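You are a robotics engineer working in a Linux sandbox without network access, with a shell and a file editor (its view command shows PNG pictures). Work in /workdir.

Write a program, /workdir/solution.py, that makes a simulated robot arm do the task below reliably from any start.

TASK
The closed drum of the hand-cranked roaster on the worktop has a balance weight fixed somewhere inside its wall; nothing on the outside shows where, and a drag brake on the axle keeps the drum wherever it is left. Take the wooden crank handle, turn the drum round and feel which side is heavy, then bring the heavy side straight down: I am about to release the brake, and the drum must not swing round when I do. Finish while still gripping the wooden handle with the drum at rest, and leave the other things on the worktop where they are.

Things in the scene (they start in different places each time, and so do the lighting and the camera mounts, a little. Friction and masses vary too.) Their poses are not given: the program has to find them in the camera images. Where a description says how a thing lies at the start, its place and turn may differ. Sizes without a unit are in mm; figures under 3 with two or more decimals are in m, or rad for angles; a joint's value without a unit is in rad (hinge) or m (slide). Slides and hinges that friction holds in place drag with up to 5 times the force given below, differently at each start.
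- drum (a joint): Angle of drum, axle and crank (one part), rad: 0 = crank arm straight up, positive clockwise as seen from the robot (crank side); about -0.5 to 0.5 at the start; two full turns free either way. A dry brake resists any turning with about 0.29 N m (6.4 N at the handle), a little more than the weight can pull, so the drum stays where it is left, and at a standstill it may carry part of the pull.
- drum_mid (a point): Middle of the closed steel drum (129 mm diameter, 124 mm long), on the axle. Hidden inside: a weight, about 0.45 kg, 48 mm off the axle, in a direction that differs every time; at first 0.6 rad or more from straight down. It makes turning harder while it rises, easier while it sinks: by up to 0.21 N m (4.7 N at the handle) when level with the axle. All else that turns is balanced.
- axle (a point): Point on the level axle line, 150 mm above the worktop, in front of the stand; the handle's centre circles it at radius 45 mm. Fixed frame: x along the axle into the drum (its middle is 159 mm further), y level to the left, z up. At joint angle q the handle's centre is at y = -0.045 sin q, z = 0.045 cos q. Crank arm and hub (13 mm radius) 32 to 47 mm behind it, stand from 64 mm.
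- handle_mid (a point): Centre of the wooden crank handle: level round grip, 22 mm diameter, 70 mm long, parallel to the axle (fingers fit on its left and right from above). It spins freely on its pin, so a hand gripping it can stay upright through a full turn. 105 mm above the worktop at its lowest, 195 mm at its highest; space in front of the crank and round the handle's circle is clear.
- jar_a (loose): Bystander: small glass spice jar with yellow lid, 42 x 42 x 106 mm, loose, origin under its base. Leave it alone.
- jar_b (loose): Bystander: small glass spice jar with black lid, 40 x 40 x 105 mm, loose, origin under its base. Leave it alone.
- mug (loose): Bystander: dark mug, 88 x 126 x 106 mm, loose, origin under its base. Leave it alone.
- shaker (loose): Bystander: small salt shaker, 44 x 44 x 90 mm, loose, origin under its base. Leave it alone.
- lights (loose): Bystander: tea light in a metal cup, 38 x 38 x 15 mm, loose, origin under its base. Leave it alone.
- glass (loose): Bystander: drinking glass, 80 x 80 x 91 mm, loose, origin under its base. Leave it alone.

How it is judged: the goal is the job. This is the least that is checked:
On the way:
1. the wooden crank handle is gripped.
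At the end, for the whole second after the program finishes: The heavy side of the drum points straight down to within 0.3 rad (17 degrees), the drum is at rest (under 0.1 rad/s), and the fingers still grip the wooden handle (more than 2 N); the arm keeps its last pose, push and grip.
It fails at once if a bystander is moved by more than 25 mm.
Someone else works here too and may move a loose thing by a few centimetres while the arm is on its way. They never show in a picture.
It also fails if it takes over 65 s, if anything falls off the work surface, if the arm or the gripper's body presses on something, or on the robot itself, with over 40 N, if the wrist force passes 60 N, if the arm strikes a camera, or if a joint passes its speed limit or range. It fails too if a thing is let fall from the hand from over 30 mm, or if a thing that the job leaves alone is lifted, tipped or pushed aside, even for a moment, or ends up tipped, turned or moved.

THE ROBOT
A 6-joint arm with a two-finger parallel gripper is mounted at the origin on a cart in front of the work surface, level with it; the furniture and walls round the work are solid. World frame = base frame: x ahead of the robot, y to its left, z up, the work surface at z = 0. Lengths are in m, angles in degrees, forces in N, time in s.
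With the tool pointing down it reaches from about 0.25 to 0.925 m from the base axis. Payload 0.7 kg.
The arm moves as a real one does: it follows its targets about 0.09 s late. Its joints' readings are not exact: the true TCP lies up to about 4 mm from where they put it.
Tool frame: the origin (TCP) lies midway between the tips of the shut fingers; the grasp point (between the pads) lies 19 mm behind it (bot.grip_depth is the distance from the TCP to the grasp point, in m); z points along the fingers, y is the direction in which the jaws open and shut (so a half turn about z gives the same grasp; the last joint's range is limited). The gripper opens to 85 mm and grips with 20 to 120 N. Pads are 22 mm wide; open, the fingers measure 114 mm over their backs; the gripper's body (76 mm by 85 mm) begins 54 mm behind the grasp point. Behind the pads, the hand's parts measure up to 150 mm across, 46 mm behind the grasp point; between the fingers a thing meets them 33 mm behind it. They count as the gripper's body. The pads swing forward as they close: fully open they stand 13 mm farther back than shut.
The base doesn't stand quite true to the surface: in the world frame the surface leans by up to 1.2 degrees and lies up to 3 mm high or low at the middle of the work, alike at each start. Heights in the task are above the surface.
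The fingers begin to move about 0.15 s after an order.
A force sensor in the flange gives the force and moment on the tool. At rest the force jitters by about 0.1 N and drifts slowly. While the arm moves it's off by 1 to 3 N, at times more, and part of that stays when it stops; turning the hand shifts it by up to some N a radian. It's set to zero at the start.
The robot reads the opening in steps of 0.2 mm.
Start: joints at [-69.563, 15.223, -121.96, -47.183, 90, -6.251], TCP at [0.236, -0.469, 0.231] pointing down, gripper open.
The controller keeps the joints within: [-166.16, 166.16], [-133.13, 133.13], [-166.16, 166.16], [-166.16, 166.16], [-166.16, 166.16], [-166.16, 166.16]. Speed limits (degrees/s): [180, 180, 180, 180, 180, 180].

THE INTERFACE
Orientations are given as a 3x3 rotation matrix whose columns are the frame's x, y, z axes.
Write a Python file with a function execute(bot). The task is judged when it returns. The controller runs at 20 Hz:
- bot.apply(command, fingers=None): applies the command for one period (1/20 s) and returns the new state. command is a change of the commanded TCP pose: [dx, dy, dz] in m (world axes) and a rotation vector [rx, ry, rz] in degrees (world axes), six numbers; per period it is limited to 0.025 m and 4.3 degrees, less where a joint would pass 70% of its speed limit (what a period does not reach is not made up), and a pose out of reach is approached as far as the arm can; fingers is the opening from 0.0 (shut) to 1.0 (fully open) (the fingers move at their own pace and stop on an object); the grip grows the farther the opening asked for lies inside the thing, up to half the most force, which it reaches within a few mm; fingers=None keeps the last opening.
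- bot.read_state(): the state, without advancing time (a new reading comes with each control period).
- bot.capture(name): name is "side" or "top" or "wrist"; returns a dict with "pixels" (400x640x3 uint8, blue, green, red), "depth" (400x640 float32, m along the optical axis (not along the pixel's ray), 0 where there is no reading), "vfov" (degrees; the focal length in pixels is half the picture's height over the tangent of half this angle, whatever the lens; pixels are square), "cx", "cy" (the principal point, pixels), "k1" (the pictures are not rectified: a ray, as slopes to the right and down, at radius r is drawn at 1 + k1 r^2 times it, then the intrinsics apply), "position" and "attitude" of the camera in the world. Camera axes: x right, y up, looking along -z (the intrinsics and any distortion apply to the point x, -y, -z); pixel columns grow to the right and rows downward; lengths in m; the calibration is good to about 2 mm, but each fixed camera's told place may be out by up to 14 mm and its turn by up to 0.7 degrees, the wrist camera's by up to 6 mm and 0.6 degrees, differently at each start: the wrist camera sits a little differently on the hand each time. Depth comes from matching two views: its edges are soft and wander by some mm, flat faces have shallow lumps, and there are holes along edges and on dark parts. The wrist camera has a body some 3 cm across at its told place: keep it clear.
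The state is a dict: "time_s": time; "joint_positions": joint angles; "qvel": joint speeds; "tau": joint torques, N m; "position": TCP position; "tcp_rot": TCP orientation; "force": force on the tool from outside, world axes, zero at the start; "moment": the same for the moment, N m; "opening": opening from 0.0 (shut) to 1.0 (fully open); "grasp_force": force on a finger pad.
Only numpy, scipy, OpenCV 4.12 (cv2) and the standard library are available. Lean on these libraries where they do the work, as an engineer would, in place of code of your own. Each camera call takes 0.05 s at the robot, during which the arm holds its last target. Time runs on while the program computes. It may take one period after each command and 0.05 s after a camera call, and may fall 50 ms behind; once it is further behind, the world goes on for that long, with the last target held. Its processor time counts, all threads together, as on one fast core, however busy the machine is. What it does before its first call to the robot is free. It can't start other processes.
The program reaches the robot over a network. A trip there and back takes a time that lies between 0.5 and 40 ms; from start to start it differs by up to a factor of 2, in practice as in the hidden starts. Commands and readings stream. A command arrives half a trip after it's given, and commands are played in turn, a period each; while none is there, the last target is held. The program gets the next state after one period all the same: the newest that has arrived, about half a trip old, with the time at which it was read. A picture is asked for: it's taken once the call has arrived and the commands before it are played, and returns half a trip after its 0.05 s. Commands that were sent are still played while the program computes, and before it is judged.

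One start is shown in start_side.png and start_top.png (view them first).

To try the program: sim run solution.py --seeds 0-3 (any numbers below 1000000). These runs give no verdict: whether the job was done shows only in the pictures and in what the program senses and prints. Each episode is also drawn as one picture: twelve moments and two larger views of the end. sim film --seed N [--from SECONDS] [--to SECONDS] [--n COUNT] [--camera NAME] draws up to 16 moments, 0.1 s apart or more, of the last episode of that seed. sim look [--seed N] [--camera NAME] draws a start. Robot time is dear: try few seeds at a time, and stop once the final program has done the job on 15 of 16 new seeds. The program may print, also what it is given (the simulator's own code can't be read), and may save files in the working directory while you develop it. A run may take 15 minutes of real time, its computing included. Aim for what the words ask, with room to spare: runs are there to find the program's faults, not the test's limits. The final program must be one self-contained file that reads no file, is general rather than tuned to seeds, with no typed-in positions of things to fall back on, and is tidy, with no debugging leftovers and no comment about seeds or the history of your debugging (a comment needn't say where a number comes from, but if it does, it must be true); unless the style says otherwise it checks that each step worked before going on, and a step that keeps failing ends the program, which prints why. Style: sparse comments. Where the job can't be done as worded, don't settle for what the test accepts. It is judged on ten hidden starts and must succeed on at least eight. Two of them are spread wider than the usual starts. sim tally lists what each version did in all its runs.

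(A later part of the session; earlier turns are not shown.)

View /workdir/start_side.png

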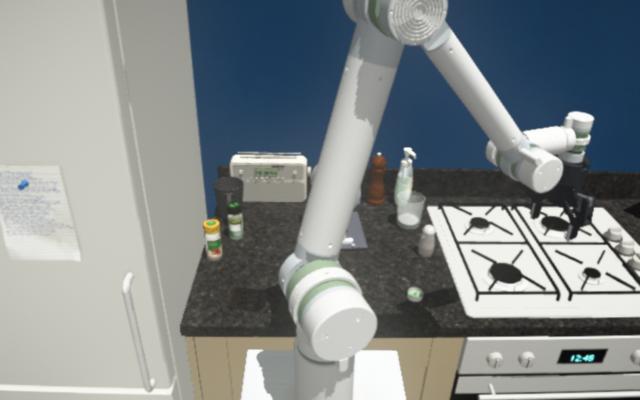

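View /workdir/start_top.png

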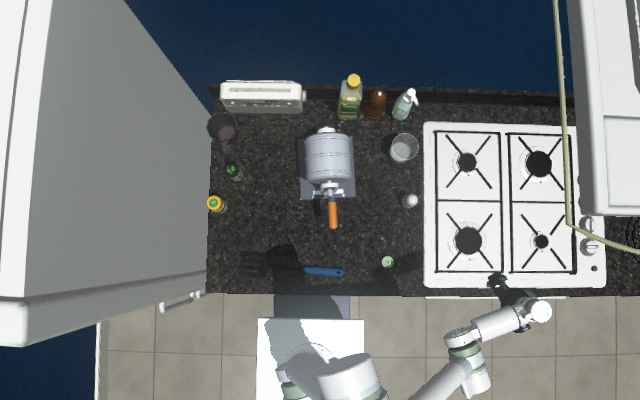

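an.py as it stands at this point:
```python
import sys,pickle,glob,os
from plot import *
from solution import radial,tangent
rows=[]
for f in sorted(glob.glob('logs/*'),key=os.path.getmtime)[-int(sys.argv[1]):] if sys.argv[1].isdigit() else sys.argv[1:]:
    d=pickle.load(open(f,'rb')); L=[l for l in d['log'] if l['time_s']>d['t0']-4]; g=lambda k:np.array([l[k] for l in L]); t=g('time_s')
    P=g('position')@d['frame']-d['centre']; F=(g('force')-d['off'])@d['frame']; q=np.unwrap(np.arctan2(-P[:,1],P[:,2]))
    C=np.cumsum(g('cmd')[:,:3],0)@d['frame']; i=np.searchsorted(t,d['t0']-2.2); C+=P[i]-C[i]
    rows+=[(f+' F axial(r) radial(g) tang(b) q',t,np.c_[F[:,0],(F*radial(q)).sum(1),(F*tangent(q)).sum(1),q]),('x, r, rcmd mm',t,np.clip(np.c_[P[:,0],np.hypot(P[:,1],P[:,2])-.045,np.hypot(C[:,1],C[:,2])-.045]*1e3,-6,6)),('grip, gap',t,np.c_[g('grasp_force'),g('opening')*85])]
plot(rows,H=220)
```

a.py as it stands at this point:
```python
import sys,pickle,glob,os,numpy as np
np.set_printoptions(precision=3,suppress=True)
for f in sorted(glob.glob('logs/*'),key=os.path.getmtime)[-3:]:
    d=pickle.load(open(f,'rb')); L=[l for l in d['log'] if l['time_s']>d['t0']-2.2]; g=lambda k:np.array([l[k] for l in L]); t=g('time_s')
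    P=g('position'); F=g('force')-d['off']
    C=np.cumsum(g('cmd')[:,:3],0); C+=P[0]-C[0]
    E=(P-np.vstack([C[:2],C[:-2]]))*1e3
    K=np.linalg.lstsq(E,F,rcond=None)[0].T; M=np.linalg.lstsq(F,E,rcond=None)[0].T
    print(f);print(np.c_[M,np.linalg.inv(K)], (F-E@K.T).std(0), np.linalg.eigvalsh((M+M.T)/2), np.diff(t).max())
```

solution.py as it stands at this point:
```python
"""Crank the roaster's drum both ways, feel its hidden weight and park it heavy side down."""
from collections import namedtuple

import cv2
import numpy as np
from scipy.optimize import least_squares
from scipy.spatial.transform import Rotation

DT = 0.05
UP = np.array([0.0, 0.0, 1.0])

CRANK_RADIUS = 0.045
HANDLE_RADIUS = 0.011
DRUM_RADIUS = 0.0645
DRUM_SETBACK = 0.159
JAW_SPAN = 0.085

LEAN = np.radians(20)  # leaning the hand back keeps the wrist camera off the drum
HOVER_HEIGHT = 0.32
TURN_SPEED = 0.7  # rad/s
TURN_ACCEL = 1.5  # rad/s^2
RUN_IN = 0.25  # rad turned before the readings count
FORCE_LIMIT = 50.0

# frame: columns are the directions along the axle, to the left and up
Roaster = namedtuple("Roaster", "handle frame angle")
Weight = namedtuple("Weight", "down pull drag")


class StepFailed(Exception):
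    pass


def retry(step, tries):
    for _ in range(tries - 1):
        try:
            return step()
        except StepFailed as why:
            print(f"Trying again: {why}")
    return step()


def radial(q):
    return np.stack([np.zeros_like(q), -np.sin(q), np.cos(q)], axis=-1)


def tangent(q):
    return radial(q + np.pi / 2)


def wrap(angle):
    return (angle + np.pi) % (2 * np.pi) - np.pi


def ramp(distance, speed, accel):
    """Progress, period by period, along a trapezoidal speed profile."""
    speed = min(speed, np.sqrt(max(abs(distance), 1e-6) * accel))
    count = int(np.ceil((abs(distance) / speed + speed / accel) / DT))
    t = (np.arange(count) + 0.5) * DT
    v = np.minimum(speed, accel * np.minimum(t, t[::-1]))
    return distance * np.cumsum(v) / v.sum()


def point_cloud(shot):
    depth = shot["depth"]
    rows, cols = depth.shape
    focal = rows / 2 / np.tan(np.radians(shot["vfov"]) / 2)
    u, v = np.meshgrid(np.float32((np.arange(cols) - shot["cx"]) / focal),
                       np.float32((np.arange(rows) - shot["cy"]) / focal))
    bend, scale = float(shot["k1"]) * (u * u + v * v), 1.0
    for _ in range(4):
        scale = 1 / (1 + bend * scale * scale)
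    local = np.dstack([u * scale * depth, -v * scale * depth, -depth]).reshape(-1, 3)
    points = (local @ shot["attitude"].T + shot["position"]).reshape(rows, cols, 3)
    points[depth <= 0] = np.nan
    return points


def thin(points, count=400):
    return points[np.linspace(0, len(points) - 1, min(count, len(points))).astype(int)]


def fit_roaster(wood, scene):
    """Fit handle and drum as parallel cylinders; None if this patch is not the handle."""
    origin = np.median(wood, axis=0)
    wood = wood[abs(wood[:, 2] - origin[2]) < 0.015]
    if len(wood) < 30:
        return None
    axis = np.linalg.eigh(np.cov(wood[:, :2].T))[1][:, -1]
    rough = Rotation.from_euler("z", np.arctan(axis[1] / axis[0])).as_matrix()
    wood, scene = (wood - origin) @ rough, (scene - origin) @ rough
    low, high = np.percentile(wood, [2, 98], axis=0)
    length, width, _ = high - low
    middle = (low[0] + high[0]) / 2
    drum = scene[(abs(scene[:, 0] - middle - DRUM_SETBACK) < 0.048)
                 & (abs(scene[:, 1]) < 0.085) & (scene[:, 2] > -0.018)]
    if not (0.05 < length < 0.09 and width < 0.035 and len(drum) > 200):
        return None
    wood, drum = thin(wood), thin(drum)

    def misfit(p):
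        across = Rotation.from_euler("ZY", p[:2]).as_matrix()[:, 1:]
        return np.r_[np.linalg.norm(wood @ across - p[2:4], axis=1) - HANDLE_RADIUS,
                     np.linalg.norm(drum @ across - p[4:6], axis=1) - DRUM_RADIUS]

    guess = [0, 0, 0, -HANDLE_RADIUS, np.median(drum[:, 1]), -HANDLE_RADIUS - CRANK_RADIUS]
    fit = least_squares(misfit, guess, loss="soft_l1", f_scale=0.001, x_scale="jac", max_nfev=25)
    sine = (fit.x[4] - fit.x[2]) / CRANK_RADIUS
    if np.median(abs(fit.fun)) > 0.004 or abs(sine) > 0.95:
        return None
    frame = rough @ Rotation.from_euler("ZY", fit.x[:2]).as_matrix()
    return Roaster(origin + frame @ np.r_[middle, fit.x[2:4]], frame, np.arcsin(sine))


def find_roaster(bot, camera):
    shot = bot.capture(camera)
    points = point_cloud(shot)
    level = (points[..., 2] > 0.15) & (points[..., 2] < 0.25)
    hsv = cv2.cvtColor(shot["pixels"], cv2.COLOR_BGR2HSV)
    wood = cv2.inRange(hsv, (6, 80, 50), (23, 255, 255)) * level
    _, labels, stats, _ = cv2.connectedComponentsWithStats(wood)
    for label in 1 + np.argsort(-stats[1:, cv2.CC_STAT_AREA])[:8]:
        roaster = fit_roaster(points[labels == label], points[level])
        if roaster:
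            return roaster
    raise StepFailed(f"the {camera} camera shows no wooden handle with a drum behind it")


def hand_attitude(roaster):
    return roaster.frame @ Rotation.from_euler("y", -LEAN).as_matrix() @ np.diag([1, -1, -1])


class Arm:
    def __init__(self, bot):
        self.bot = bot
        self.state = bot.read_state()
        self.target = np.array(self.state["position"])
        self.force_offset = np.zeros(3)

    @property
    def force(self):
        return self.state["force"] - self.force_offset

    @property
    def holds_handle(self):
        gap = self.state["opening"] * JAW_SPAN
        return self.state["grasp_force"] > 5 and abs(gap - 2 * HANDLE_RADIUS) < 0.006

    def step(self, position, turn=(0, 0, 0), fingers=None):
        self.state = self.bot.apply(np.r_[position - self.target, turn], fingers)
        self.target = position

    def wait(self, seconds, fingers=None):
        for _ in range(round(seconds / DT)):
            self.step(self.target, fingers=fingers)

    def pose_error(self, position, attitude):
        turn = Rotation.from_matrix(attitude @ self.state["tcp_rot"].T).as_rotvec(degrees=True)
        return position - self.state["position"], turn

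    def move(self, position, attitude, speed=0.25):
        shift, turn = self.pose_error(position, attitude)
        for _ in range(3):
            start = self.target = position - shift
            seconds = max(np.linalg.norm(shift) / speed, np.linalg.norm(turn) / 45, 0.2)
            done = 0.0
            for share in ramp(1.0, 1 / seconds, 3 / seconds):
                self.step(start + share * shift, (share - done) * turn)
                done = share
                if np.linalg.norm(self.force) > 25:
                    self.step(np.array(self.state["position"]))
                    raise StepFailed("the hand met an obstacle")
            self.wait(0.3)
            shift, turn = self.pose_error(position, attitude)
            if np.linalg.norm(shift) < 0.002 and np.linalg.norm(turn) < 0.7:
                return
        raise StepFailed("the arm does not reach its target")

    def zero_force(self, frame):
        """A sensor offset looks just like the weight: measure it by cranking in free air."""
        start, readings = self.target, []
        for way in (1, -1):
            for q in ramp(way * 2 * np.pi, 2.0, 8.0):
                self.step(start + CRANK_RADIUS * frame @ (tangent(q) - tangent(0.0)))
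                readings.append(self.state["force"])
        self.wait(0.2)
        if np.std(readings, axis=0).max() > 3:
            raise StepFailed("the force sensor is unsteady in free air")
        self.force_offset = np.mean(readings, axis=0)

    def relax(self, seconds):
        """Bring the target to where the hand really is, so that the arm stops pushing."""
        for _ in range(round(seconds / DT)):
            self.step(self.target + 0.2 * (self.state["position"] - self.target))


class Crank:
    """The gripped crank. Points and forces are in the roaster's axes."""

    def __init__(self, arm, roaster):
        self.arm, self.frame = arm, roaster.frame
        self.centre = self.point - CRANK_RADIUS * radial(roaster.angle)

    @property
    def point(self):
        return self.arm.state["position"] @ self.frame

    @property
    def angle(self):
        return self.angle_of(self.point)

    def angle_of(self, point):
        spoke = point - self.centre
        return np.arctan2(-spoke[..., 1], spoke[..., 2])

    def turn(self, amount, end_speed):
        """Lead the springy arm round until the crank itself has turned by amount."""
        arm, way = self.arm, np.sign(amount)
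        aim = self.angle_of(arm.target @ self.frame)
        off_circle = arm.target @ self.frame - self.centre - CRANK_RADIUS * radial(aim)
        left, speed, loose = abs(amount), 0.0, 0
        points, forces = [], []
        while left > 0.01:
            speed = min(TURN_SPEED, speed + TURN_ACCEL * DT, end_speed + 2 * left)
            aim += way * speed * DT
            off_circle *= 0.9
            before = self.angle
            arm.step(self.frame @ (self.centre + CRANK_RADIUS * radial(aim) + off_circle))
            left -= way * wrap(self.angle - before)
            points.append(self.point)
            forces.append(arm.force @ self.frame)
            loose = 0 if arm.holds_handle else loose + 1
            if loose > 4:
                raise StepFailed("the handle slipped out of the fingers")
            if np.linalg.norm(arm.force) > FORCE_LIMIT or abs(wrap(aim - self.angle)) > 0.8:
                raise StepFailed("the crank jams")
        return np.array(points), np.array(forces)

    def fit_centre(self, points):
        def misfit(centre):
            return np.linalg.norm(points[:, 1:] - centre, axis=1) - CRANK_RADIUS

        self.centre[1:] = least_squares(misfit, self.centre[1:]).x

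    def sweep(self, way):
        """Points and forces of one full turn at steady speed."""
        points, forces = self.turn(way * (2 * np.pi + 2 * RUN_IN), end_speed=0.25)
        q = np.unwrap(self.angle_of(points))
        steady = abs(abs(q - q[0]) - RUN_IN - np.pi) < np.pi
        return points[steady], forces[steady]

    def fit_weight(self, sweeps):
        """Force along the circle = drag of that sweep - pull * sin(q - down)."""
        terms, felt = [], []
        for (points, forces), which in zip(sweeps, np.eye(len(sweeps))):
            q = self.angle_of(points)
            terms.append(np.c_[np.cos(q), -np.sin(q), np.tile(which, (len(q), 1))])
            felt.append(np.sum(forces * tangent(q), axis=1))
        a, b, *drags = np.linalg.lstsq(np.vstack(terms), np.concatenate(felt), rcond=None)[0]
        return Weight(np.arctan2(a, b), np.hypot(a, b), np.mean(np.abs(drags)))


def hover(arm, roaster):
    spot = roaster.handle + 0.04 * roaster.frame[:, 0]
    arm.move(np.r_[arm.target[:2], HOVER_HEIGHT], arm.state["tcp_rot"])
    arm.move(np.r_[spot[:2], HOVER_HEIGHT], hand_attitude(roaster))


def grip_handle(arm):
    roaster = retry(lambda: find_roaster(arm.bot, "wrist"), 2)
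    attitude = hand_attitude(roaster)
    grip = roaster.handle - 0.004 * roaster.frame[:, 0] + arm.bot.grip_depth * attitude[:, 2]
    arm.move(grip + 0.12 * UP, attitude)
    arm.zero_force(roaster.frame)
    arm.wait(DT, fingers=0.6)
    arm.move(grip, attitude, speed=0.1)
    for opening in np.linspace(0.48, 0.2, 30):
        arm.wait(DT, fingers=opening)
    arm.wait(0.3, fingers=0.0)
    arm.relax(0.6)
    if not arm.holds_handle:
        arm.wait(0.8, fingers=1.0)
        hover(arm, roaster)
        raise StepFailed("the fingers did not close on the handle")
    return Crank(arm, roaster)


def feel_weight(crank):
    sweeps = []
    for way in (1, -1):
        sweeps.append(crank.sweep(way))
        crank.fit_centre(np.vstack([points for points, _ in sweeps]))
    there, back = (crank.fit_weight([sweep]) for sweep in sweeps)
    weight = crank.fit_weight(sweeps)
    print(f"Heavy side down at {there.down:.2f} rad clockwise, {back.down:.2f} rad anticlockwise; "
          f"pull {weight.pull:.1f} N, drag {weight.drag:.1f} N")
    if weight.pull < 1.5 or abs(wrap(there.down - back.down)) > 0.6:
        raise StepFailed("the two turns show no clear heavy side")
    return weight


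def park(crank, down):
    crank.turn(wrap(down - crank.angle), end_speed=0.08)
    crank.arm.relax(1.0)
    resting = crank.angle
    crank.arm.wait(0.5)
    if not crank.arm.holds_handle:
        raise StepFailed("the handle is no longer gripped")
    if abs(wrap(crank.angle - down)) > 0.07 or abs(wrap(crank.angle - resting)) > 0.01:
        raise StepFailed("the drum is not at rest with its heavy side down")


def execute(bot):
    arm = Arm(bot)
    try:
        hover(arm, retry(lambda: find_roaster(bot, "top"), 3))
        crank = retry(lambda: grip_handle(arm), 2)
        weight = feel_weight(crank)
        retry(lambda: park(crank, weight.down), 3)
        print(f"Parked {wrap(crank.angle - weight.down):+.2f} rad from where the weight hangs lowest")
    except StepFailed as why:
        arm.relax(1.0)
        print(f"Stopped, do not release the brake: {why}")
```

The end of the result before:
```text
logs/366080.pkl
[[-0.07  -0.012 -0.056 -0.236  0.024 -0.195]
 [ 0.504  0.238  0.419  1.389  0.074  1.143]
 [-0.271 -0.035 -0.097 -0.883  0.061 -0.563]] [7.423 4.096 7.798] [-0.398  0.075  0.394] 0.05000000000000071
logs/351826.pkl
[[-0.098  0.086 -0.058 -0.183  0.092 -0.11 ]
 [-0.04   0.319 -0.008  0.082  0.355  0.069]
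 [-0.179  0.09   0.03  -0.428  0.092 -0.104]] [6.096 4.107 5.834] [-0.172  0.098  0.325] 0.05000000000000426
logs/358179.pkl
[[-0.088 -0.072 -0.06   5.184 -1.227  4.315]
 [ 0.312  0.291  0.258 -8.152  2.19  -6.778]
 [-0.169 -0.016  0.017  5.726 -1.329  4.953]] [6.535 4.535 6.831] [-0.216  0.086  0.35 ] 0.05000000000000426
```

```bash
cd /workdir; cat > ed.py <<'E'
s=open('solution.py').read()
def rep(a,b):
    global s
    assert a in s,a; s=s.replace(a,b)
rep('''        aim = self.angle_of(arm.target @ self.frame)
        off_circle = arm.target @ self.frame - self.centre - CRANK_RADIUS * radial(aim)
''','')
rep('''            aim += way * speed * DT
            off_circle *= 0.9
            before = self.angle
            arm.step(self.frame @ (self.centre + CRANK_RADIUS * radial(aim) + off_circle))
''','''            before = self.angle
            ahead = self.frame @ tangent(before)
            side_load = arm.force - ahead * (ahead @ arm.force)
            spoke = (arm.target + ADMITTANCE * DT * side_load) @ self.frame - self.centre
            aim = self.centre + Rotation.from_euler("x", way * speed * DT).apply(spoke)
            arm.step(self.frame @ aim)
''')
rep('''            if np.linalg.norm(arm.force) > FORCE_LIMIT or abs(wrap(aim - self.angle)) > 0.8:
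''','''            lead = abs(wrap(self.angle_of(aim) - self.angle))
            if np.linalg.norm(arm.force) > FORCE_LIMIT or lead > 0.8:
''')
rep('FORCE_LIMIT = 50.0','ADMITTANCE = 0.0005  # m/s per N\nFORCE_LIMIT = 54.0')
rep('TURN_SPEED = 0.7','TURN_SPEED = 0.6')
open('solution.py','w').write(s)
E
python3 ed.py; cat solution.py wrap.txt > dbg.py; sim run dbg.py --seeds 3-5; python3 an.py 3; python3 a.py
```

View /workdir/m.png

```text
seed 3: ran (47.63 s)
  peaks (forces smoothed over 0.04 s; joint_speed as a share of its limit): {'wrist_N': 38.96, 'joint_speed': 0.23}
  printed:
    top [ 0.4716 -0.1126  0.2029] [3.95 1.89 0.  ] -0.437
    wrist [ 0.4689 -0.0982  0.1938] [ 3.44  0.73 -0.  ] -0.406
    Heavy side down at -2.82 rad clockwise, -2.85 rad anticlockwise; pull 4.2 N, drag 22.8 N
    Parked +0.00 rad from where the weight hangs lowest
    dcentre mm [0.  0.1 0.4] off [-1.7 -0.1 -1. ] endF [-1.4  0.4  3.3] grip 64.6 20.0
    logs/366080.pkl
seed 4: ran (48.08 s)
  peaks (forces smoothed over 0.04 s; joint_speed as a share of its limit): {'wrist_N': 32.53, 'joint_speed': 0.23}
  printed:
    top [ 0.4506 -0.0512  0.1807] [-12.55   1.04  -0.  ] 0.078
    wrist [ 0.4619 -0.0537  0.1904] [-12.43   0.8   -0.  ] 0.104
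    Heavy side down at -2.63 rad clockwise, -2.70 rad anticlockwise; pull 4.7 N, drag 22.9 N
    Parked -0.00 rad from where the weight hangs lowest
    dcentre mm [0.  0.  0.4] off [ 2.6 -1.   0.1] endF [-1.5 -2.2 16. ] grip 65.5 20.4
    logs/361943.pkl
seed 5: ran (47.53 s)
  peaks (forces smoothed over 0.04 s; joint_speed as a share of its limit): {'wrist_N': 29.23, 'joint_speed': 0.23}
  printed:
    top [0.4417 0.0082 0.1811] [-6.38 -0.82  0.  ] -0.577
    wrist [0.4454 0.0053 0.1892] [-6.62  0.74  0.  ] -0.447
    Heavy side down at -2.71 rad clockwise, -2.74 rad anticlockwise; pull 5.2 N, drag 18.0 N
    Parked -0.00 rad from where the weight hangs lowest
    dcentre mm [0.  0.2 0.6] off [-3.1 -2.  -1.2] endF [ -9.1   1.5 -17.3] grip 61.4 20.2
    logs/339187.pkl
seed 3 drawn, picture: /workdir/pics/film_12_3.png
seed 4 drawn, picture: /workdir/pics/film_12_4.png
seed 5 drawn, picture: /workdir/pics/film_12_5.png
3 run
logs/366080.pkl
[[ 0.22  -0.083  0.225  0.28  -0.089  0.233]
 [-0.049  0.403 -0.091  0.204  0.459 -0.106]
 [ 0.211 -0.114  0.341 -0.202 -0.143  0.376]] [4.22  3.63  4.849] [0.054 0.323 0.587] 0.05000000000000426
logs/339187.pkl
[[-0.012  0.168  0.212  0.21   0.191  0.679]
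 [ 0.013  0.308 -0.021 -0.097  0.351 -0.039]
 [-0.145  0.111  0.268 -0.079  0.156  0.818]] [3.955 3.211 9.495] [-0.037  0.24   0.361] 0.05000000000000426
logs/361943.pkl
[[ 0.212  0.052  0.22   0.337  0.005  0.26 ]
 [ 0.027  0.311 -0.039  0.349  0.354 -0.145]
 [ 0.164 -0.018  0.301 -0.136 -0.039  0.408]] [4.492 4.674 5.597] [0.051 0.32  0.454] 0.05000000000000426
```

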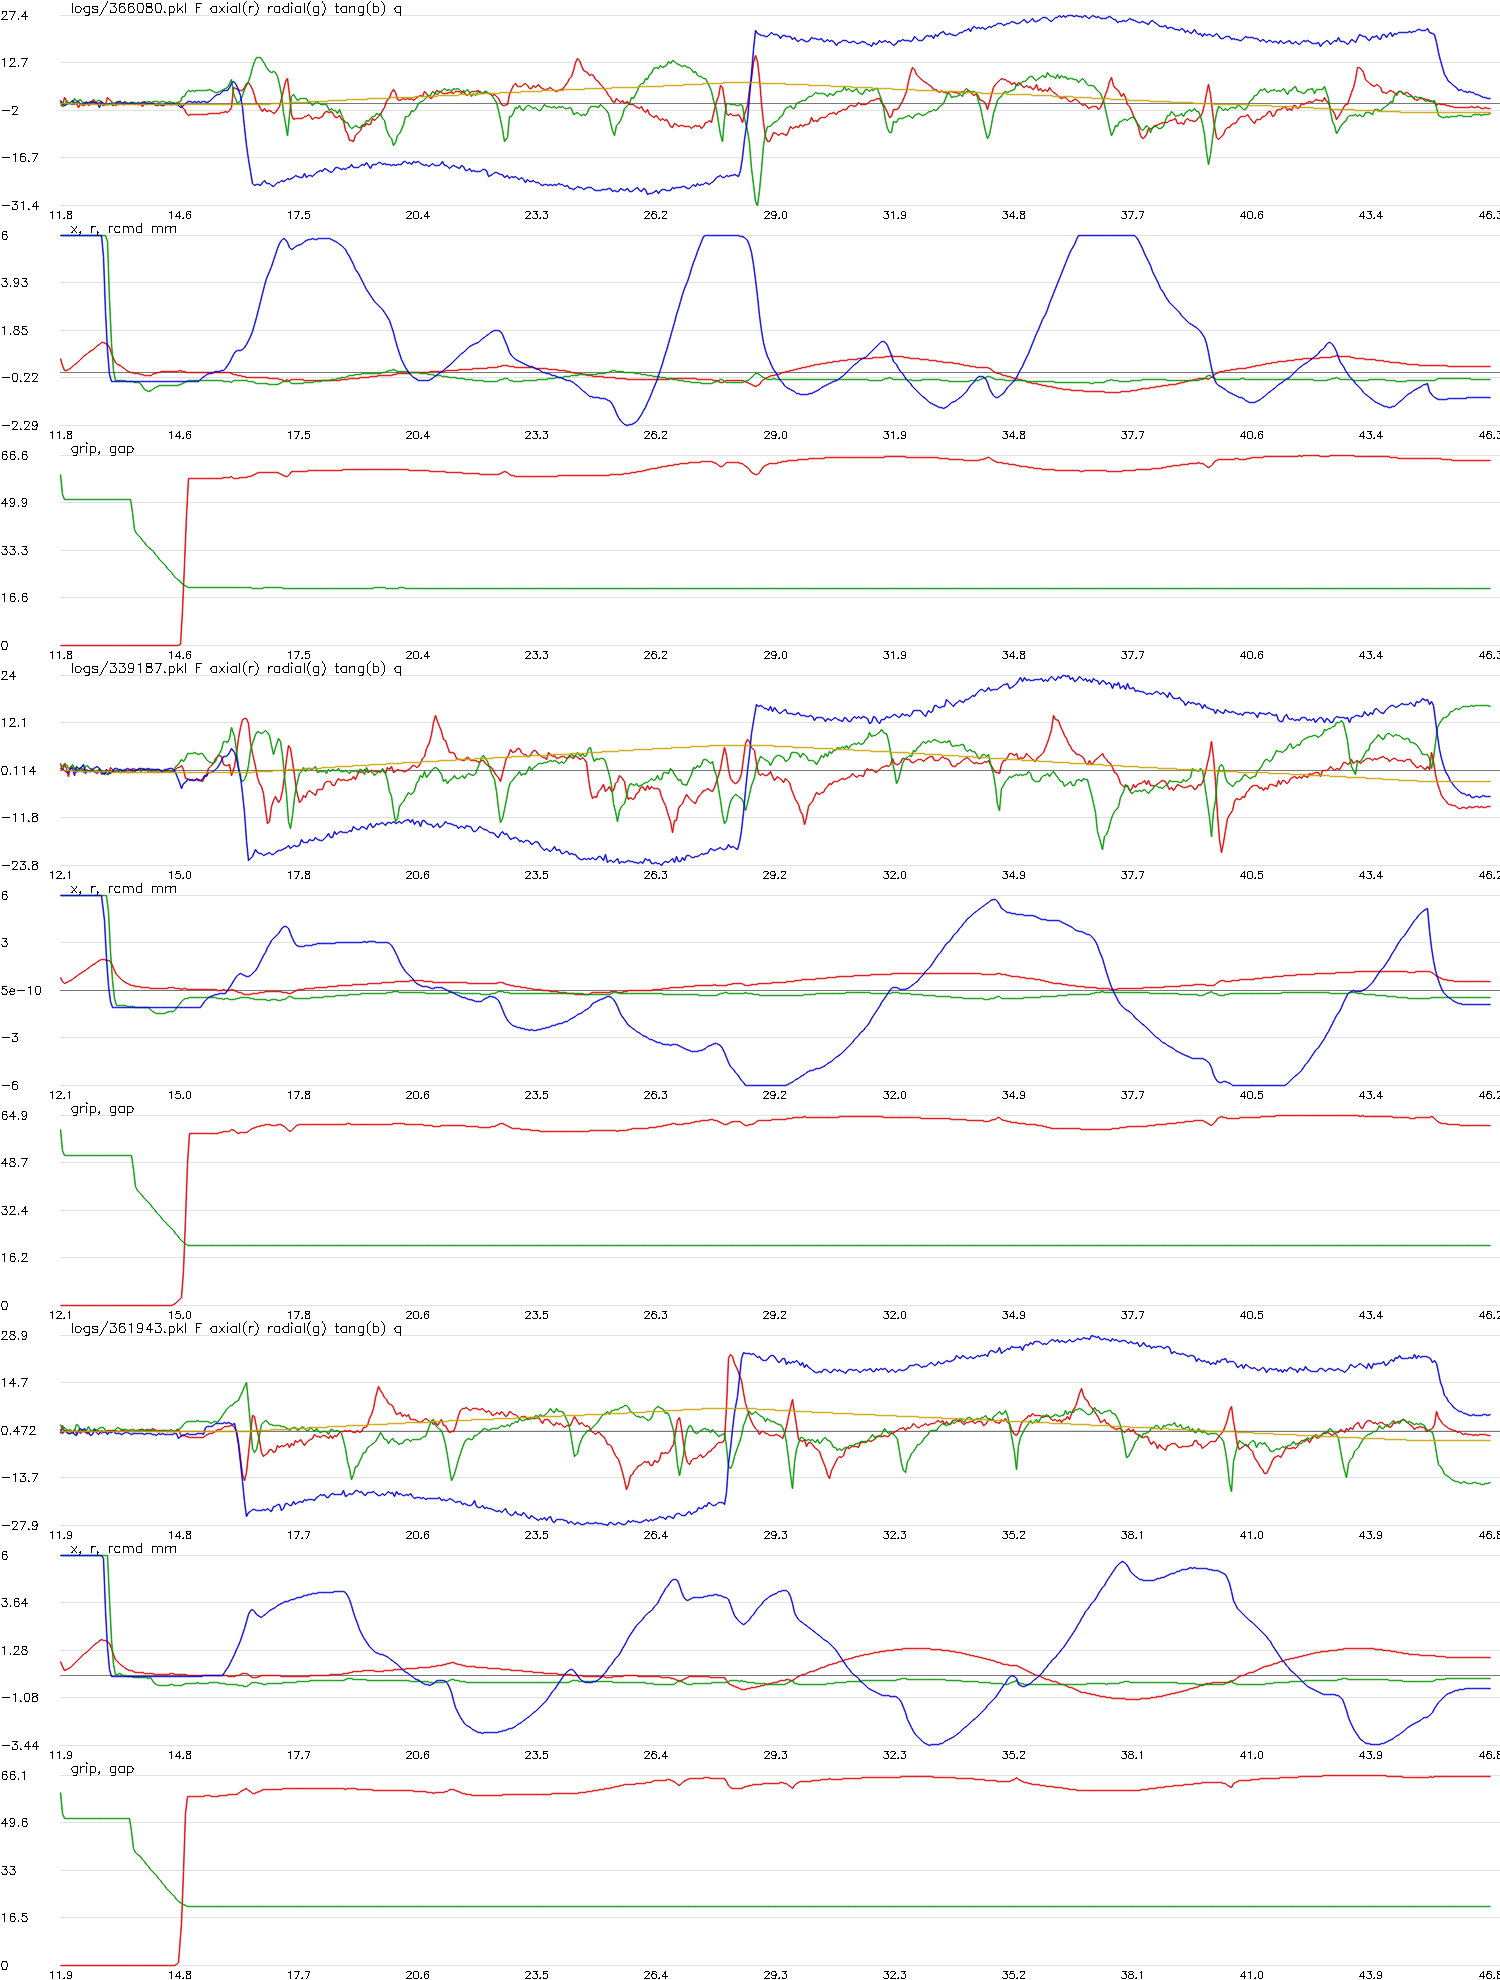

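```bash
cd /workdir; cat > ed.py <<'E'
s=open('solution.py').read()
def rep(a,b):
    global s
    assert a in s,a; s=s.replace(a,b)
rep('''        """Bring the target to where the hand really is, so that the arm stops pushing."""
        for _ in range(round(seconds / DT)):
            self.step(self.target + 0.2 * (self.state["position"] - self.target))
''','''        """Give way to the load on the hand until little of it is left."""
        for _ in range(round(seconds / DT)):
            if np.linalg.norm(self.force) < 2:
                break
            self.step(self.target + 0.7 * ADMITTANCE * DT * self.force)
''')
rep('''end_speed=0.25)
''','''end_speed=0.25)
        self.arm.relax(0.8)
''')
rep('crank.arm.relax(1.0)','crank.arm.relax(3.0)')
rep('TURN_ACCEL = 1.5','TURN_ACCEL = 1.0')
open('solution.py','w').write(s)
E
python3 ed.py; cat solution.py wrap.txt > dbg.py; sim run dbg.py --seeds 6-9; sed -i 's/^plot(rows/plot(rows[::3]/' an.py; python3 an.py 4
```

View /workdir/m.png

```text
seed 6: ran (50.78 s)
  peaks (forces smoothed over 0.04 s; joint_speed as a share of its limit): {'wrist_N': 31.83, 'joint_speed': 0.23}
  printed:
    top [ 0.4552 -0.0427  0.1935] [-1.84  2.25  0.  ] 0.287
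    wrist [ 0.4522 -0.0418  0.1954] [-3.27  0.79  0.  ] 0.494
    Heavy side down at 2.64 rad clockwise, 2.64 rad anticlockwise; pull 4.4 N, drag 22.8 N
    Parked +0.01 rad from where the weight hangs lowest
    dcentre mm [ 0.  -0.3  0.2] off [-3.9 -0.6 -0.5] endF [-2.1  5.7 -1. ] grip 63.6 20.0
    logs/343492.pkl
seed 7: ran (49.43 s)
  peaks (forces smoothed over 0.04 s; joint_speed as a share of its limit): {'wrist_N': 24.54, 'joint_speed': 0.23}
  printed:
    top [0.4339 0.0074 0.1932] [-8.24 -1.81  0.  ] -0.147
    wrist [0.4288 0.0118 0.197 ] [-7.61  1.05  0.  ] -0.219
    Heavy side down at 1.65 rad clockwise, 1.63 rad anticlockwise; pull 5.0 N, drag 10.8 N
    Parked +0.01 rad from where the weight hangs lowest
    dcentre mm [0.  0.8 0.3] off [-2.7  1.4 -0.1] endF [-2.   1.7 -1.7] grip 62.1 20.2
    logs/357476.pkl
seed 8: ran (52.68 s)
  peaks (forces smoothed over 0.04 s; joint_speed as a share of its limit): {'wrist_N': 29.32, 'joint_speed': 0.23}
  printed:
    top [ 0.4513 -0.0032  0.2013] [9.81 0.62 0.  ] 0.496
    wrist [0.4453 0.0124 0.1932] [9.91 0.69 0.  ] 0.34
    Heavy side down at -2.71 rad clockwise, -2.77 rad anticlockwise; pull 4.8 N, drag 22.9 N
    Parked +0.00 rad from where the weight hangs lowest
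    dcentre mm [0.  1.2 0.9] off [6.  0.8 0.6] endF [-14.5   0.7  -7.4] grip 63.5 20.0
    logs/337879.pkl
seed 9: ran (49.83 s)
  peaks (forces smoothed over 0.04 s; joint_speed as a share of its limit): {'wrist_N': 30.03, 'joint_speed': 0.23}
  printed:
    top [ 0.4382 -0.1119  0.1975] [8.84 1.26 0.  ] 0.294
    wrist [ 0.4247 -0.1167  0.1948] [ 9.65  0.2  -0.  ] 0.21
    Heavy side down at 1.46 rad clockwise, 1.47 rad anticlockwise; pull 5.1 N, drag 22.8 N
    Parked +0.00 rad from where the weight hangs lowest
    dcentre mm [0.  0.2 0.6] off [-1.7  2.9 -0.1] endF [ 2.8 -2.6  6.3] grip 64.1 20.2
    logs/341875.pkl
seed 6 drawn, picture: /workdir/pics/film_16_6.png
seed 7 drawn, picture: /workdir/pics/film_16_7.png
seed 8 drawn, picture: /workdir/pics/film_16_8.png
seed 9 drawn, picture: /workdir/pics/film_16_9.png
4 run
```

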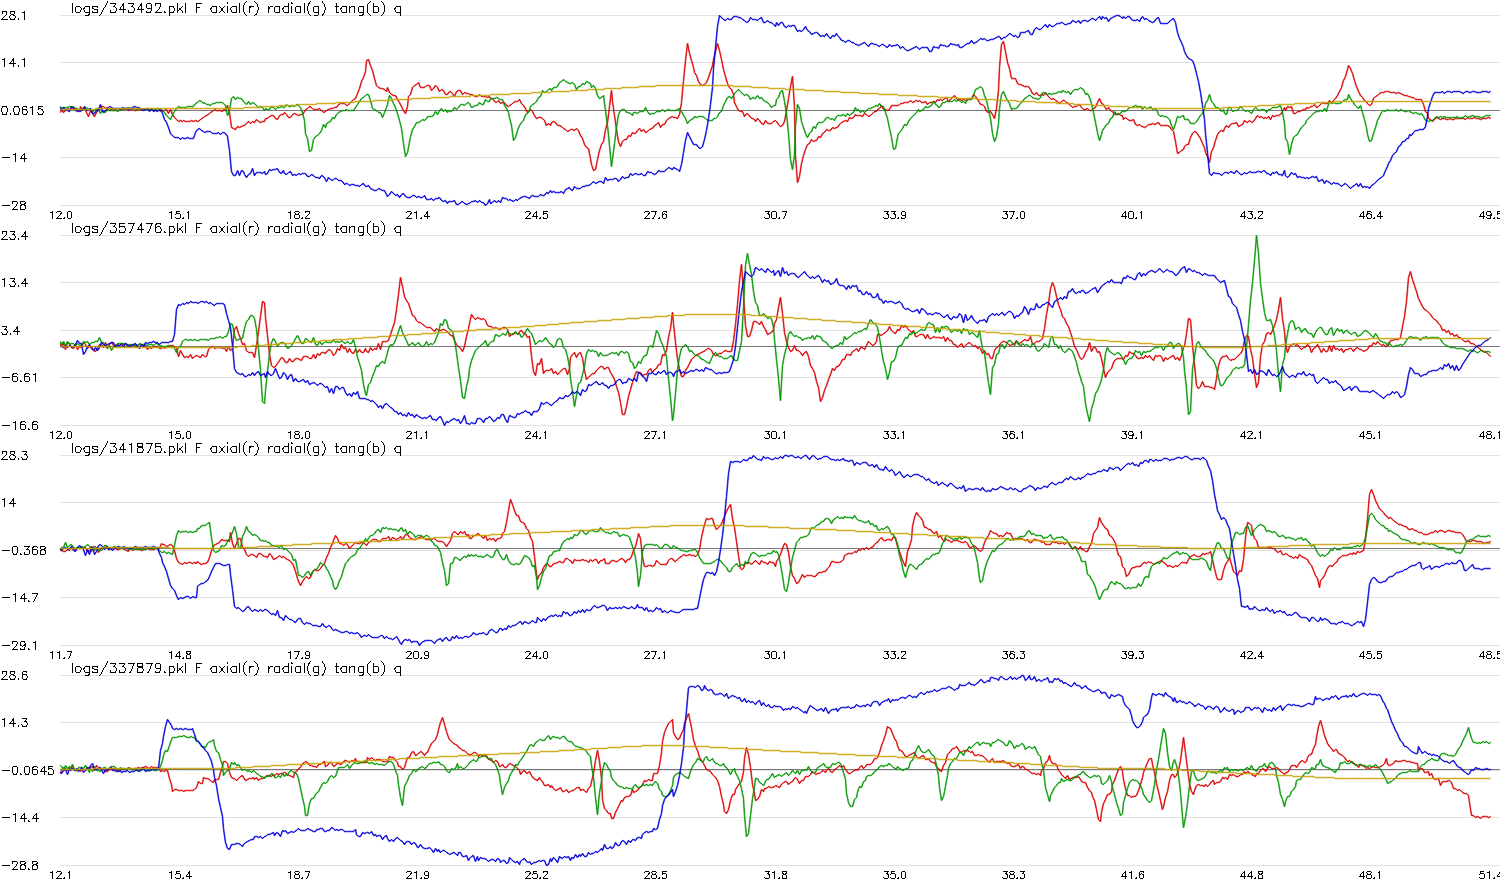

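```bash
cd /workdir; cat > ed.py <<'E'
s=open('solution.py').read()
def rep(a,b):
    global s
    assert a in s,a; s=s.replace(a,b)
def between(a,b,new):
    global s
    i=s.index(a); j=s.index(b,i); s=s[:i]+new+s[j:]
between('def hover','def feel_weight','''def look_closely(arm, roaster):
    spot = roaster.handle + 0.04 * roaster.frame[:, 0]
    arm.move(np.r_[arm.target[:2], HOVER_HEIGHT], arm.state["tcp_rot"])
    arm.move(np.r_[spot[:2], HOVER_HEIGHT], hand_attitude(roaster))
    return find_roaster(arm.bot, "wrist")


def grip_handle(arm, seen_from_afar):
    if arm.state["opening"] < 0.9:
        arm.wait(0.6, fingers=1.0)
    roaster = look_closely(arm, seen_from_afar)
    attitude = hand_attitude(roaster)
    grip = roaster.handle - 0.004 * roaster.frame[:, 0] + arm.bot.grip_depth * attitude[:, 2]
    arm.move(grip + 0.12 * UP, attitude)
    if not arm.force_offset.any():
        arm.zero_force(roaster.frame)
    arm.wait(DT, fingers=0.6)
    arm.move(grip, attitude, speed=0.1)
    for opening in np.linspace(0.48, 0.2, 30):
        arm.wait(DT, fingers=opening)
    arm.wait(0.3, fingers=0.0)
    arm.relax(0.6)
    if not arm.holds_handle:
        raise StepFailed("the fingers did not close on the handle")
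    return Crank(arm, roaster)


''')
rep('''        hover(arm, retry(lambda: find_roaster(bot, "top"), 3))
        crank = retry(lambda: grip_handle(arm), 2)''','''        roaster = retry(lambda: find_roaster(bot, "top"), 3)
        crank = retry(lambda: grip_handle(arm, roaster), 2)''')
rep('weight.down), 3)','weight.down), 2)')
rep('''f"Heavy side down at {there.down:.2f} rad clockwise, {back.down:.2f} rad anticlockwise; "
          f"pull''','''f"Heavy side down at crank angle {weight.down:.2f} rad "
          f"(felt {there.down:.2f} one way, {back.down:.2f} the other); "
          f"pull''')
rep('rad from where the weight hangs lowest','rad from that angle')
open('solution.py','w').write(s)
E
python3 ed.py; cat solution.py
cat > a.py <<'E'
import glob,pickle,time,numpy as np,solution as S
class B:
    def __init__(s,c): s.c=c
    def capture(s,n): return s.c
for g in [(1,1,1),(.4,.4,.4),(1.4,1.4,1.4),(.8,1,1.2),(1.2,1,.85),(1.7,1.7,1.7)]:
    out=[];T=0
    for f in sorted(glob.glob('logs/*')):
        for c in pickle.load(open(f,'rb'))['caps']:
            r0=S.find_roaster(B(c),'')
            try:
                t=time.process_time(); r=S.find_roaster(B(dict(c,pixels=np.clip(c['pixels']*np.array(g),0,255).astype('u1'))),''); T=max(T,time.process_time()-t)
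                out.append(round(float(np.linalg.norm(r.handle-r0.handle))*1e3,1))
            except S.StepFailed: out.append('X')
    print(g,out,round(T,2))
E
python3 a.py
```

```text
"""Crank the roaster's drum both ways, feel its hidden weight and park it heavy side down."""
from collections import namedtuple

import cv2
import numpy as np
from scipy.optimize import least_squares
from scipy.spatial.transform import Rotation

DT = 0.05
UP = np.array([0.0, 0.0, 1.0])

CRANK_RADIUS = 0.045
HANDLE_RADIUS = 0.011
DRUM_RADIUS = 0.0645
DRUM_SETBACK = 0.159
JAW_SPAN = 0.085

LEAN = np.radians(20)  # leaning the hand back keeps the wrist camera off the drum
HOVER_HEIGHT = 0.32
TURN_SPEED = 0.6  # rad/s
TURN_ACCEL = 1.0  # rad/s^2
RUN_IN = 0.25  # rad turned before the readings count
ADMITTANCE = 0.0005  # m/s per N
FORCE_LIMIT = 54.0

# frame: columns are the directions along the axle, to the left and up
Roaster = namedtuple("Roaster", "handle frame angle")
Weight = namedtuple("Weight", "down pull drag")


class StepFailed(Exception):
    pass


def retry(step, tries):
    for _ in range(tries - 1):
        try:
            return step()
        except StepFailed as why:
            print(f"Trying again: {why}")
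    return step()


def radial(q):
    return np.stack([np.zeros_like(q), -np.sin(q), np.cos(q)], axis=-1)


def tangent(q):
    return radial(q + np.pi / 2)


def wrap(angle):
    return (angle + np.pi) % (2 * np.pi) - np.pi


def ramp(distance, speed, accel):
    """Progress, period by period, along a trapezoidal speed profile."""
    speed = min(speed, np.sqrt(max(abs(distance), 1e-6) * accel))
    count = int(np.ceil((abs(distance) / speed + speed / accel) / DT))
    t = (np.arange(count) + 0.5) * DT
    v = np.minimum(speed, accel * np.minimum(t, t[::-1]))
    return distance * np.cumsum(v) / v.sum()


def point_cloud(shot):
    depth = shot["depth"]
    rows, cols = depth.shape
    focal = rows / 2 / np.tan(np.radians(shot["vfov"]) / 2)
    u, v = np.meshgrid(np.float32((np.arange(cols) - shot["cx"]) / focal),
                       np.float32((np.arange(rows) - shot["cy"]) / focal))
    bend, scale = float(shot["k1"]) * (u * u + v * v), 1.0
    for _ in range(4):
        scale = 1 / (1 + bend * scale * scale)
    local = np.dstack([u * scale * depth, -v * scale * depth, -depth]).reshape(-1, 3)
    points = (local @ shot["attitude"].T + shot["position"]).reshape(rows, cols, 3)
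    points[depth <= 0] = np.nan
    return points


def thin(points, count=400):
    return points[np.linspace(0, len(points) - 1, min(count, len(points))).astype(int)]


def fit_roaster(wood, scene):
    """Fit handle and drum as parallel cylinders; None if this patch is not the handle."""
    origin = np.median(wood, axis=0)
    wood = wood[abs(wood[:, 2] - origin[2]) < 0.015]
    if len(wood) < 30:
        return None
    axis = np.linalg.eigh(np.cov(wood[:, :2].T))[1][:, -1]
    rough = Rotation.from_euler("z", np.arctan(axis[1] / axis[0])).as_matrix()
    wood, scene = (wood - origin) @ rough, (scene - origin) @ rough
    low, high = np.percentile(wood, [2, 98], axis=0)
    length, width, _ = high - low
    middle = (low[0] + high[0]) / 2
    drum = scene[(abs(scene[:, 0] - middle - DRUM_SETBACK) < 0.048)
                 & (abs(scene[:, 1]) < 0.085) & (scene[:, 2] > -0.018)]
    if not (0.05 < length < 0.09 and width < 0.035 and len(drum) > 200):
        return None
    wood, drum = thin(wood), thin(drum)

    def misfit(p):
        across = Rotation.from_euler("ZY", p[:2]).as_matrix()[:, 1:]
        return np.r_[np.linalg.norm(wood @ across - p[2:4], axis=1) - HANDLE_RADIUS,
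                     np.linalg.norm(drum @ across - p[4:6], axis=1) - DRUM_RADIUS]

    guess = [0, 0, 0, -HANDLE_RADIUS, np.median(drum[:, 1]), -HANDLE_RADIUS - CRANK_RADIUS]
    fit = least_squares(misfit, guess, loss="soft_l1", f_scale=0.001, x_scale="jac", max_nfev=25)
    sine = (fit.x[4] - fit.x[2]) / CRANK_RADIUS
    if np.median(abs(fit.fun)) > 0.004 or abs(sine) > 0.95:
        return None
    frame = rough @ Rotation.from_euler("ZY", fit.x[:2]).as_matrix()
    return Roaster(origin + frame @ np.r_[middle, fit.x[2:4]], frame, np.arcsin(sine))


def find_roaster(bot, camera):
    shot = bot.capture(camera)
    points = point_cloud(shot)
    level = (points[..., 2] > 0.15) & (points[..., 2] < 0.25)
    hsv = cv2.cvtColor(shot["pixels"], cv2.COLOR_BGR2HSV)
    wood = cv2.inRange(hsv, (6, 80, 50), (23, 255, 255)) * level
    _, labels, stats, _ = cv2.connectedComponentsWithStats(wood)
    for label in 1 + np.argsort(-stats[1:, cv2.CC_STAT_AREA])[:8]:
        roaster = fit_roaster(points[labels == label], points[level])
        if roaster:
            return roaster
    raise StepFailed(f"the {camera} camera shows no wooden handle with a drum behind it")


def hand_attitude(roaster):
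    return roaster.frame @ Rotation.from_euler("y", -LEAN).as_matrix() @ np.diag([1, -1, -1])


class Arm:
    def __init__(self, bot):
        self.bot = bot
        self.state = bot.read_state()
        self.target = np.array(self.state["position"])
        self.force_offset = np.zeros(3)

    @property
    def force(self):
        return self.state["force"] - self.force_offset

    @property
    def holds_handle(self):
        gap = self.state["opening"] * JAW_SPAN
        return self.state["grasp_force"] > 5 and abs(gap - 2 * HANDLE_RADIUS) < 0.006

    def step(self, position, turn=(0, 0, 0), fingers=None):
        self.state = self.bot.apply(np.r_[position - self.target, turn], fingers)
        self.target = position

    def wait(self, seconds, fingers=None):
        for _ in range(round(seconds / DT)):
            self.step(self.target, fingers=fingers)

    def pose_error(self, position, attitude):
        turn = Rotation.from_matrix(attitude @ self.state["tcp_rot"].T).as_rotvec(degrees=True)
        return position - self.state["position"], turn

    def move(self, position, attitude, speed=0.25):
        shift, turn = self.pose_error(position, attitude)
        for _ in range(3):
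            start = self.target = position - shift
            seconds = max(np.linalg.norm(shift) / speed, np.linalg.norm(turn) / 45, 0.2)
            done = 0.0
            for share in ramp(1.0, 1 / seconds, 3 / seconds):
                self.step(start + share * shift, (share - done) * turn)
                done = share
                if np.linalg.norm(self.force) > 25:
                    self.step(np.array(self.state["position"]))
                    raise StepFailed("the hand met an obstacle")
            self.wait(0.3)
            shift, turn = self.pose_error(position, attitude)
            if np.linalg.norm(shift) < 0.002 and np.linalg.norm(turn) < 0.7:
                return
        raise StepFailed("the arm does not reach its target")

    def zero_force(self, frame):
        """A sensor offset looks just like the weight: measure it by cranking in free air."""
        start, readings = self.target, []
        for way in (1, -1):
            for q in ramp(way * 2 * np.pi, 2.0, 8.0):
                self.step(start + CRANK_RADIUS * frame @ (tangent(q) - tangent(0.0)))
                readings.append(self.state["force"])
        self.wait(0.2)
        if np.std(readings, axis=0).max() > 3:
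            raise StepFailed("the force sensor is unsteady in free air")
        self.force_offset = np.mean(readings, axis=0)

    def relax(self, seconds):
        """Give way to the load on the hand until little of it is left."""
        for _ in range(round(seconds / DT)):
            if np.linalg.norm(self.force) < 2:
                break
            self.step(self.target + 0.7 * ADMITTANCE * DT * self.force)


class Crank:
    """The gripped crank. Points and forces are in the roaster's axes."""

    def __init__(self, arm, roaster):
        self.arm, self.frame = arm, roaster.frame
        self.centre = self.point - CRANK_RADIUS * radial(roaster.angle)

    @property
    def point(self):
        return self.arm.state["position"] @ self.frame

    @property
    def angle(self):
        return self.angle_of(self.point)

    def angle_of(self, point):
        spoke = point - self.centre
        return np.arctan2(-spoke[..., 1], spoke[..., 2])

    def turn(self, amount, end_speed):
        """Lead the springy arm round until the crank itself has turned by amount."""
        arm, way = self.arm, np.sign(amount)
        left, speed, loose = abs(amount), 0.0, 0
        points, forces = [], []
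        while left > 0.01:
            speed = min(TURN_SPEED, speed + TURN_ACCEL * DT, end_speed + 2 * left)
            before = self.angle
            ahead = self.frame @ tangent(before)
            side_load = arm.force - ahead * (ahead @ arm.force)
            spoke = (arm.target + ADMITTANCE * DT * side_load) @ self.frame - self.centre
            aim = self.centre + Rotation.from_euler("x", way * speed * DT).apply(spoke)
            arm.step(self.frame @ aim)
            left -= way * wrap(self.angle - before)
            points.append(self.point)
            forces.append(arm.force @ self.frame)
            loose = 0 if arm.holds_handle else loose + 1
            if loose > 4:
                raise StepFailed("the handle slipped out of the fingers")
            lead = abs(wrap(self.angle_of(aim) - self.angle))
            if np.linalg.norm(arm.force) > FORCE_LIMIT or lead > 0.8:
                raise StepFailed("the crank jams")
        return np.array(points), np.array(forces)

    def fit_centre(self, points):
        def misfit(centre):
            return np.linalg.norm(points[:, 1:] - centre, axis=1) - CRANK_RADIUS

        self.centre[1:] = least_squares(misfit, self.centre[1:]).x

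    def sweep(self, way):
        """Points and forces of one full turn at steady speed."""
        points, forces = self.turn(way * (2 * np.pi + 2 * RUN_IN), end_speed=0.25)
        self.arm.relax(0.8)
        q = np.unwrap(self.angle_of(points))
        steady = abs(abs(q - q[0]) - RUN_IN - np.pi) < np.pi
        return points[steady], forces[steady]

    def fit_weight(self, sweeps):
        """Force along the circle = drag of that sweep - pull * sin(q - down)."""
        terms, felt = [], []
        for (points, forces), which in zip(sweeps, np.eye(len(sweeps))):
            q = self.angle_of(points)
            terms.append(np.c_[np.cos(q), -np.sin(q), np.tile(which, (len(q), 1))])
            felt.append(np.sum(forces * tangent(q), axis=1))
        a, b, *drags = np.linalg.lstsq(np.vstack(terms), np.concatenate(felt), rcond=None)[0]
        return Weight(np.arctan2(a, b), np.hypot(a, b), np.mean(np.abs(drags)))


def look_closely(arm, roaster):
    spot = roaster.handle + 0.04 * roaster.frame[:, 0]
    arm.move(np.r_[arm.target[:2], HOVER_HEIGHT], arm.state["tcp_rot"])
    arm.move(np.r_[spot[:2], HOVER_HEIGHT], hand_attitude(roaster))
    return find_roaster(arm.bot, "wrist")


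def grip_handle(arm, seen_from_afar):
    if arm.state["opening"] < 0.9:
        arm.wait(0.6, fingers=1.0)
    roaster = look_closely(arm, seen_from_afar)
    attitude = hand_attitude(roaster)
    grip = roaster.handle - 0.004 * roaster.frame[:, 0] + arm.bot.grip_depth * attitude[:, 2]
    arm.move(grip + 0.12 * UP, attitude)
    if not arm.force_offset.any():
        arm.zero_force(roaster.frame)
    arm.wait(DT, fingers=0.6)
    arm.move(grip, attitude, speed=0.1)
    for opening in np.linspace(0.48, 0.2, 30):
        arm.wait(DT, fingers=opening)
    arm.wait(0.3, fingers=0.0)
    arm.relax(0.6)
    if not arm.holds_handle:
        raise StepFailed("the fingers did not close on the handle")
    return Crank(arm, roaster)


def feel_weight(crank):
    sweeps = []
    for way in (1, -1):
        sweeps.append(crank.sweep(way))
        crank.fit_centre(np.vstack([points for points, _ in sweeps]))
    there, back = (crank.fit_weight([sweep]) for sweep in sweeps)
    weight = crank.fit_weight(sweeps)
    print(f"Heavy side down at crank angle {weight.down:.2f} rad "
          f"(felt {there.down:.2f} one way, {back.down:.2f} the other); "
          f"pull {weight.pull:.1f} N, drag {weight.drag:.1f} N")
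    if weight.pull < 1.5 or abs(wrap(there.down - back.down)) > 0.6:
        raise StepFailed("the two turns show no clear heavy side")
    return weight


def park(crank, down):
    crank.turn(wrap(down - crank.angle), end_speed=0.08)
    crank.arm.relax(3.0)
    resting = crank.angle
    crank.arm.wait(0.5)
    if not crank.arm.holds_handle:
        raise StepFailed("the handle is no longer gripped")
    if abs(wrap(crank.angle - down)) > 0.07 or abs(wrap(crank.angle - resting)) > 0.01:
        raise StepFailed("the drum is not at rest with its heavy side down")


def execute(bot):
    arm = Arm(bot)
    try:
        roaster = retry(lambda: find_roaster(bot, "top"), 3)
        crank = retry(lambda: grip_handle(arm, roaster), 2)
        weight = feel_weight(crank)
        retry(lambda: park(crank, weight.down), 2)
        print(f"Parked {wrap(crank.angle - weight.down):+.2f} rad from that angle")
    except StepFailed as why:
        arm.relax(1.0)
        print(f"Stopped, do not release the brake: {why}")
(1, 1, 1) [0.0, 0.0, 0.0, 0.0, 0.0, 0.0, 0.0, 0.0, 0.0, 0.0, 0.0, 0.0, 0.0, 0.0, 0.0, 0.0, 0.0, 0.0] 0.13
(0.4, 0.4, 0.4) [1.3, 'X', 1.2, 1.1, 5.2, 0.1, 0.6, 0.4, 2.1, 0.5, 1.2, 'X', 0.7, 0.4, 4.0, 0.2, 1.7, 'X'] 0.14
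(1.4, 1.4, 1.4) [3.3, 0.0, 1.4, 0.2, 0.1, 0.0, 6.1, 0.0, 0.0, 0.1, 0.0, 0.0, 0.0, 0.1, 2.0, 0.0, 0.0, 0.0] 0.13
(0.8, 1, 1.2) [1.1, 4.0, 0.4, 0.9, 0.2, 4.3, 1.1, 0.3, 1.2, 0.2, 1.5, 0.3, 0.6, 0.4, 3.9, 0.3, 0.3, 0.6] 0.19
(1.2, 1, 0.85) [0.6, 0.0, 1.0, 0.2, 3.6, 0.4, 1.3, 0.1, 0.2, 0.1, 0.5, 0.1, 0.6, 0.3, 3.9, 1.2, 0.5, 0.1] 0.11
(1.7, 1.7, 1.7) ['X', 0.8, 8.9, 2.6, 1.6, 0.5, 'X', 0.5, 1.8, 0.7, 0.3, 0.0, 0.0, 0.2, 'X', 0.2, 0.3, 0.0] 0.13
```

```bash
cd /workdir; sed -i 's/(6, 80, 50), (23, 255, 255)/(5, 65, 25), (27, 255, 255)/' solution.py; python3 a.py
cat solution.py wrap.txt > dbg.py; cat >> dbg.py <<'E'
_f2=find_roaster; _n=[0]
def find_roaster(b,c):
    r=_f2(b,c); _n[0]+=1
    return r._replace(handle=r.handle+[0,0,.04]) if _n[0]==2 else r
E
sim run dbg.py --seeds 8
cat solution.py wrap.txt > dbg2.py; cat >> dbg2.py <<'E'
_e2=execute
def execute(bot):
    _e2(bot); c=_C[-1][0]; a=c.arm; o=a.force_offset.copy(); R=hand_attitude(Roaster(*_R[-1]))
    a.wait(.5,fingers=.6); p=a.state['position']-.07*c.frame[:,0]; a.move(p,R); p[2]=.2; a.move(p,R); a.zero_force(c.frame)
    print('offset change',((a.force_offset-o)@c.frame).round(2))
E
sim run dbg2.py --seeds 10-11
```

```text
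(1, 1, 1) [0.0, 0.0, 0.0, 0.0, 0.0, 0.0, 0.0, 0.0, 0.0, 0.0, 0.0, 0.0, 0.0, 0.0, 0.0, 0.0, 0.0, 0.0] 0.13
(0.4, 0.4, 0.4) [0.3, 0.2, 0.0, 0.0, 0.3, 0.0, 0.0, 0.0, 0.0, 0.0, 0.0, 0.0, 0.0, 0.0, 0.0, 0.0, 0.0, 0.1] 0.13
(1.4, 1.4, 1.4) [0.0, 0.0, 0.0, 0.3, 0.0, 0.0, 0.0, 0.0, 0.0, 0.1, 0.0, 0.0, 0.0, 0.0, 0.0, 0.0, 0.0, 0.1] 0.14
(0.8, 1, 1.2) [4.1, 4.2, 1.5, 'X', 0.3, 'X', 0.2, 'X', 1.0, 'X', 1.5, 'X', 10.3, 'X', 4.0, 4.4, 3.5, 'X'] 0.18
(1.2, 1, 0.85) [0.9, 0.2, 1.8, 0.3, 2.1, 0.2, 2.4, 0.1, 0.1, 0.1, 0.4, 0.1, 0.3, 0.2, 0.0, 0.1, 0.5, 0.1] 0.14
(1.7, 1.7, 1.7) ['X', 0.3, 3.9, 1.7, 3.2, 0.2, 4.3, 0.4, 1.3, 0.5, 0.0, 0.0, 0.0, 0.1, 'X', 0.2, 0.0, 0.1] 0.14
seed 8: ran (20.13 s)
  peaks (forces smoothed over 0.04 s; joint_speed as a share of its limit): {'wrist_N': 1.13, 'joint_speed': 0.38}
  printed:
    top [ 0.4515 -0.0031  0.2012] [10.08  0.9  -0.  ] 0.472
    wrist [0.4454 0.0126 0.1932] [9.38 0.74 0.  ] 0.371
    Trying again: the fingers did not close on the handle
    Stopped, do not release the brake: the arm does not reach its target
    logs/337879.pkl
seed 8 drawn, picture: /workdir/pics/film_17_8.png
1 run
seed 10: ran (60.68 s)
  peaks (forces smoothed over 0.04 s; joint_speed as a share of its limit): {'wrist_N': 24.75, 'joint_speed': 0.52}
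  printed:
    top [ 0.4523 -0.0367  0.1906] [-11.77   0.86   0.  ] 0.203
    wrist [ 0.4515 -0.0281  0.1922] [-10.67   0.57   0.  ] 0.033
    Heavy side down at crank angle -1.66 rad (felt -1.66 one way, -1.67 the other); pull 4.5 N, drag 17.2 N
    Parked -0.01 rad from that angle
    dcentre mm [ 0.  -3.2  0.5] off [ 0.6 -2.1 -0.5] endF [ 4.6 -0.9  5. ] grip 62.6 20.4
    logs/352467.pkl
    offset change [ 0.23 -0.01  0.11]
seed 11: stopped at 52.37 s: the program stopped with an error, or used up its computing time (52.37 s)
  peaks (forces smoothed over 0.04 s; joint_speed as a share of its limit): {'wrist_N': 34.0, 'joint_speed': 0.39}
  printed:
    Traceback (most recent call last):
      File "/workdir/dbg2.py", line 354, in execute
        a.wait(.5,fingers=.6); p=a.state['position']-.07*c.frame[:,0]; a.move(p,R); p[2]=.2; a.move(p,R); a.zero_force(c.frame)
                                                                       ~~~~~~^^^^^
      File "/workdir/dbg2.py", line 178, in move
        raise StepFailed("the arm does not reach its target")
    program.StepFailed: the arm does not reach its target
    top [ 0.4161 -0.0482  0.1932] [-17.48  -0.4    0.  ] -0.0
    wrist [ 0.429  -0.0381  0.1901] [-14.07   0.83   0.  ] -0.411
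    Heavy side down at crank angle 1.40 rad (felt 1.40 one way, 1.39 the other); pull 5.0 N, drag 22.8 N
    Parked +0.01 rad from that angle
    dcentre mm [ 0.   2.5 -0.5] off [0.1 0.4 0.6] endF [3.7 4.  4.1] grip 63.7 20.2
    logs/335510.pkl
seed 10 drawn, picture: /workdir/pics/film_19_10.png
seed 11 drawn, picture: /workdir/pics/film_19_11.png
2 run
```

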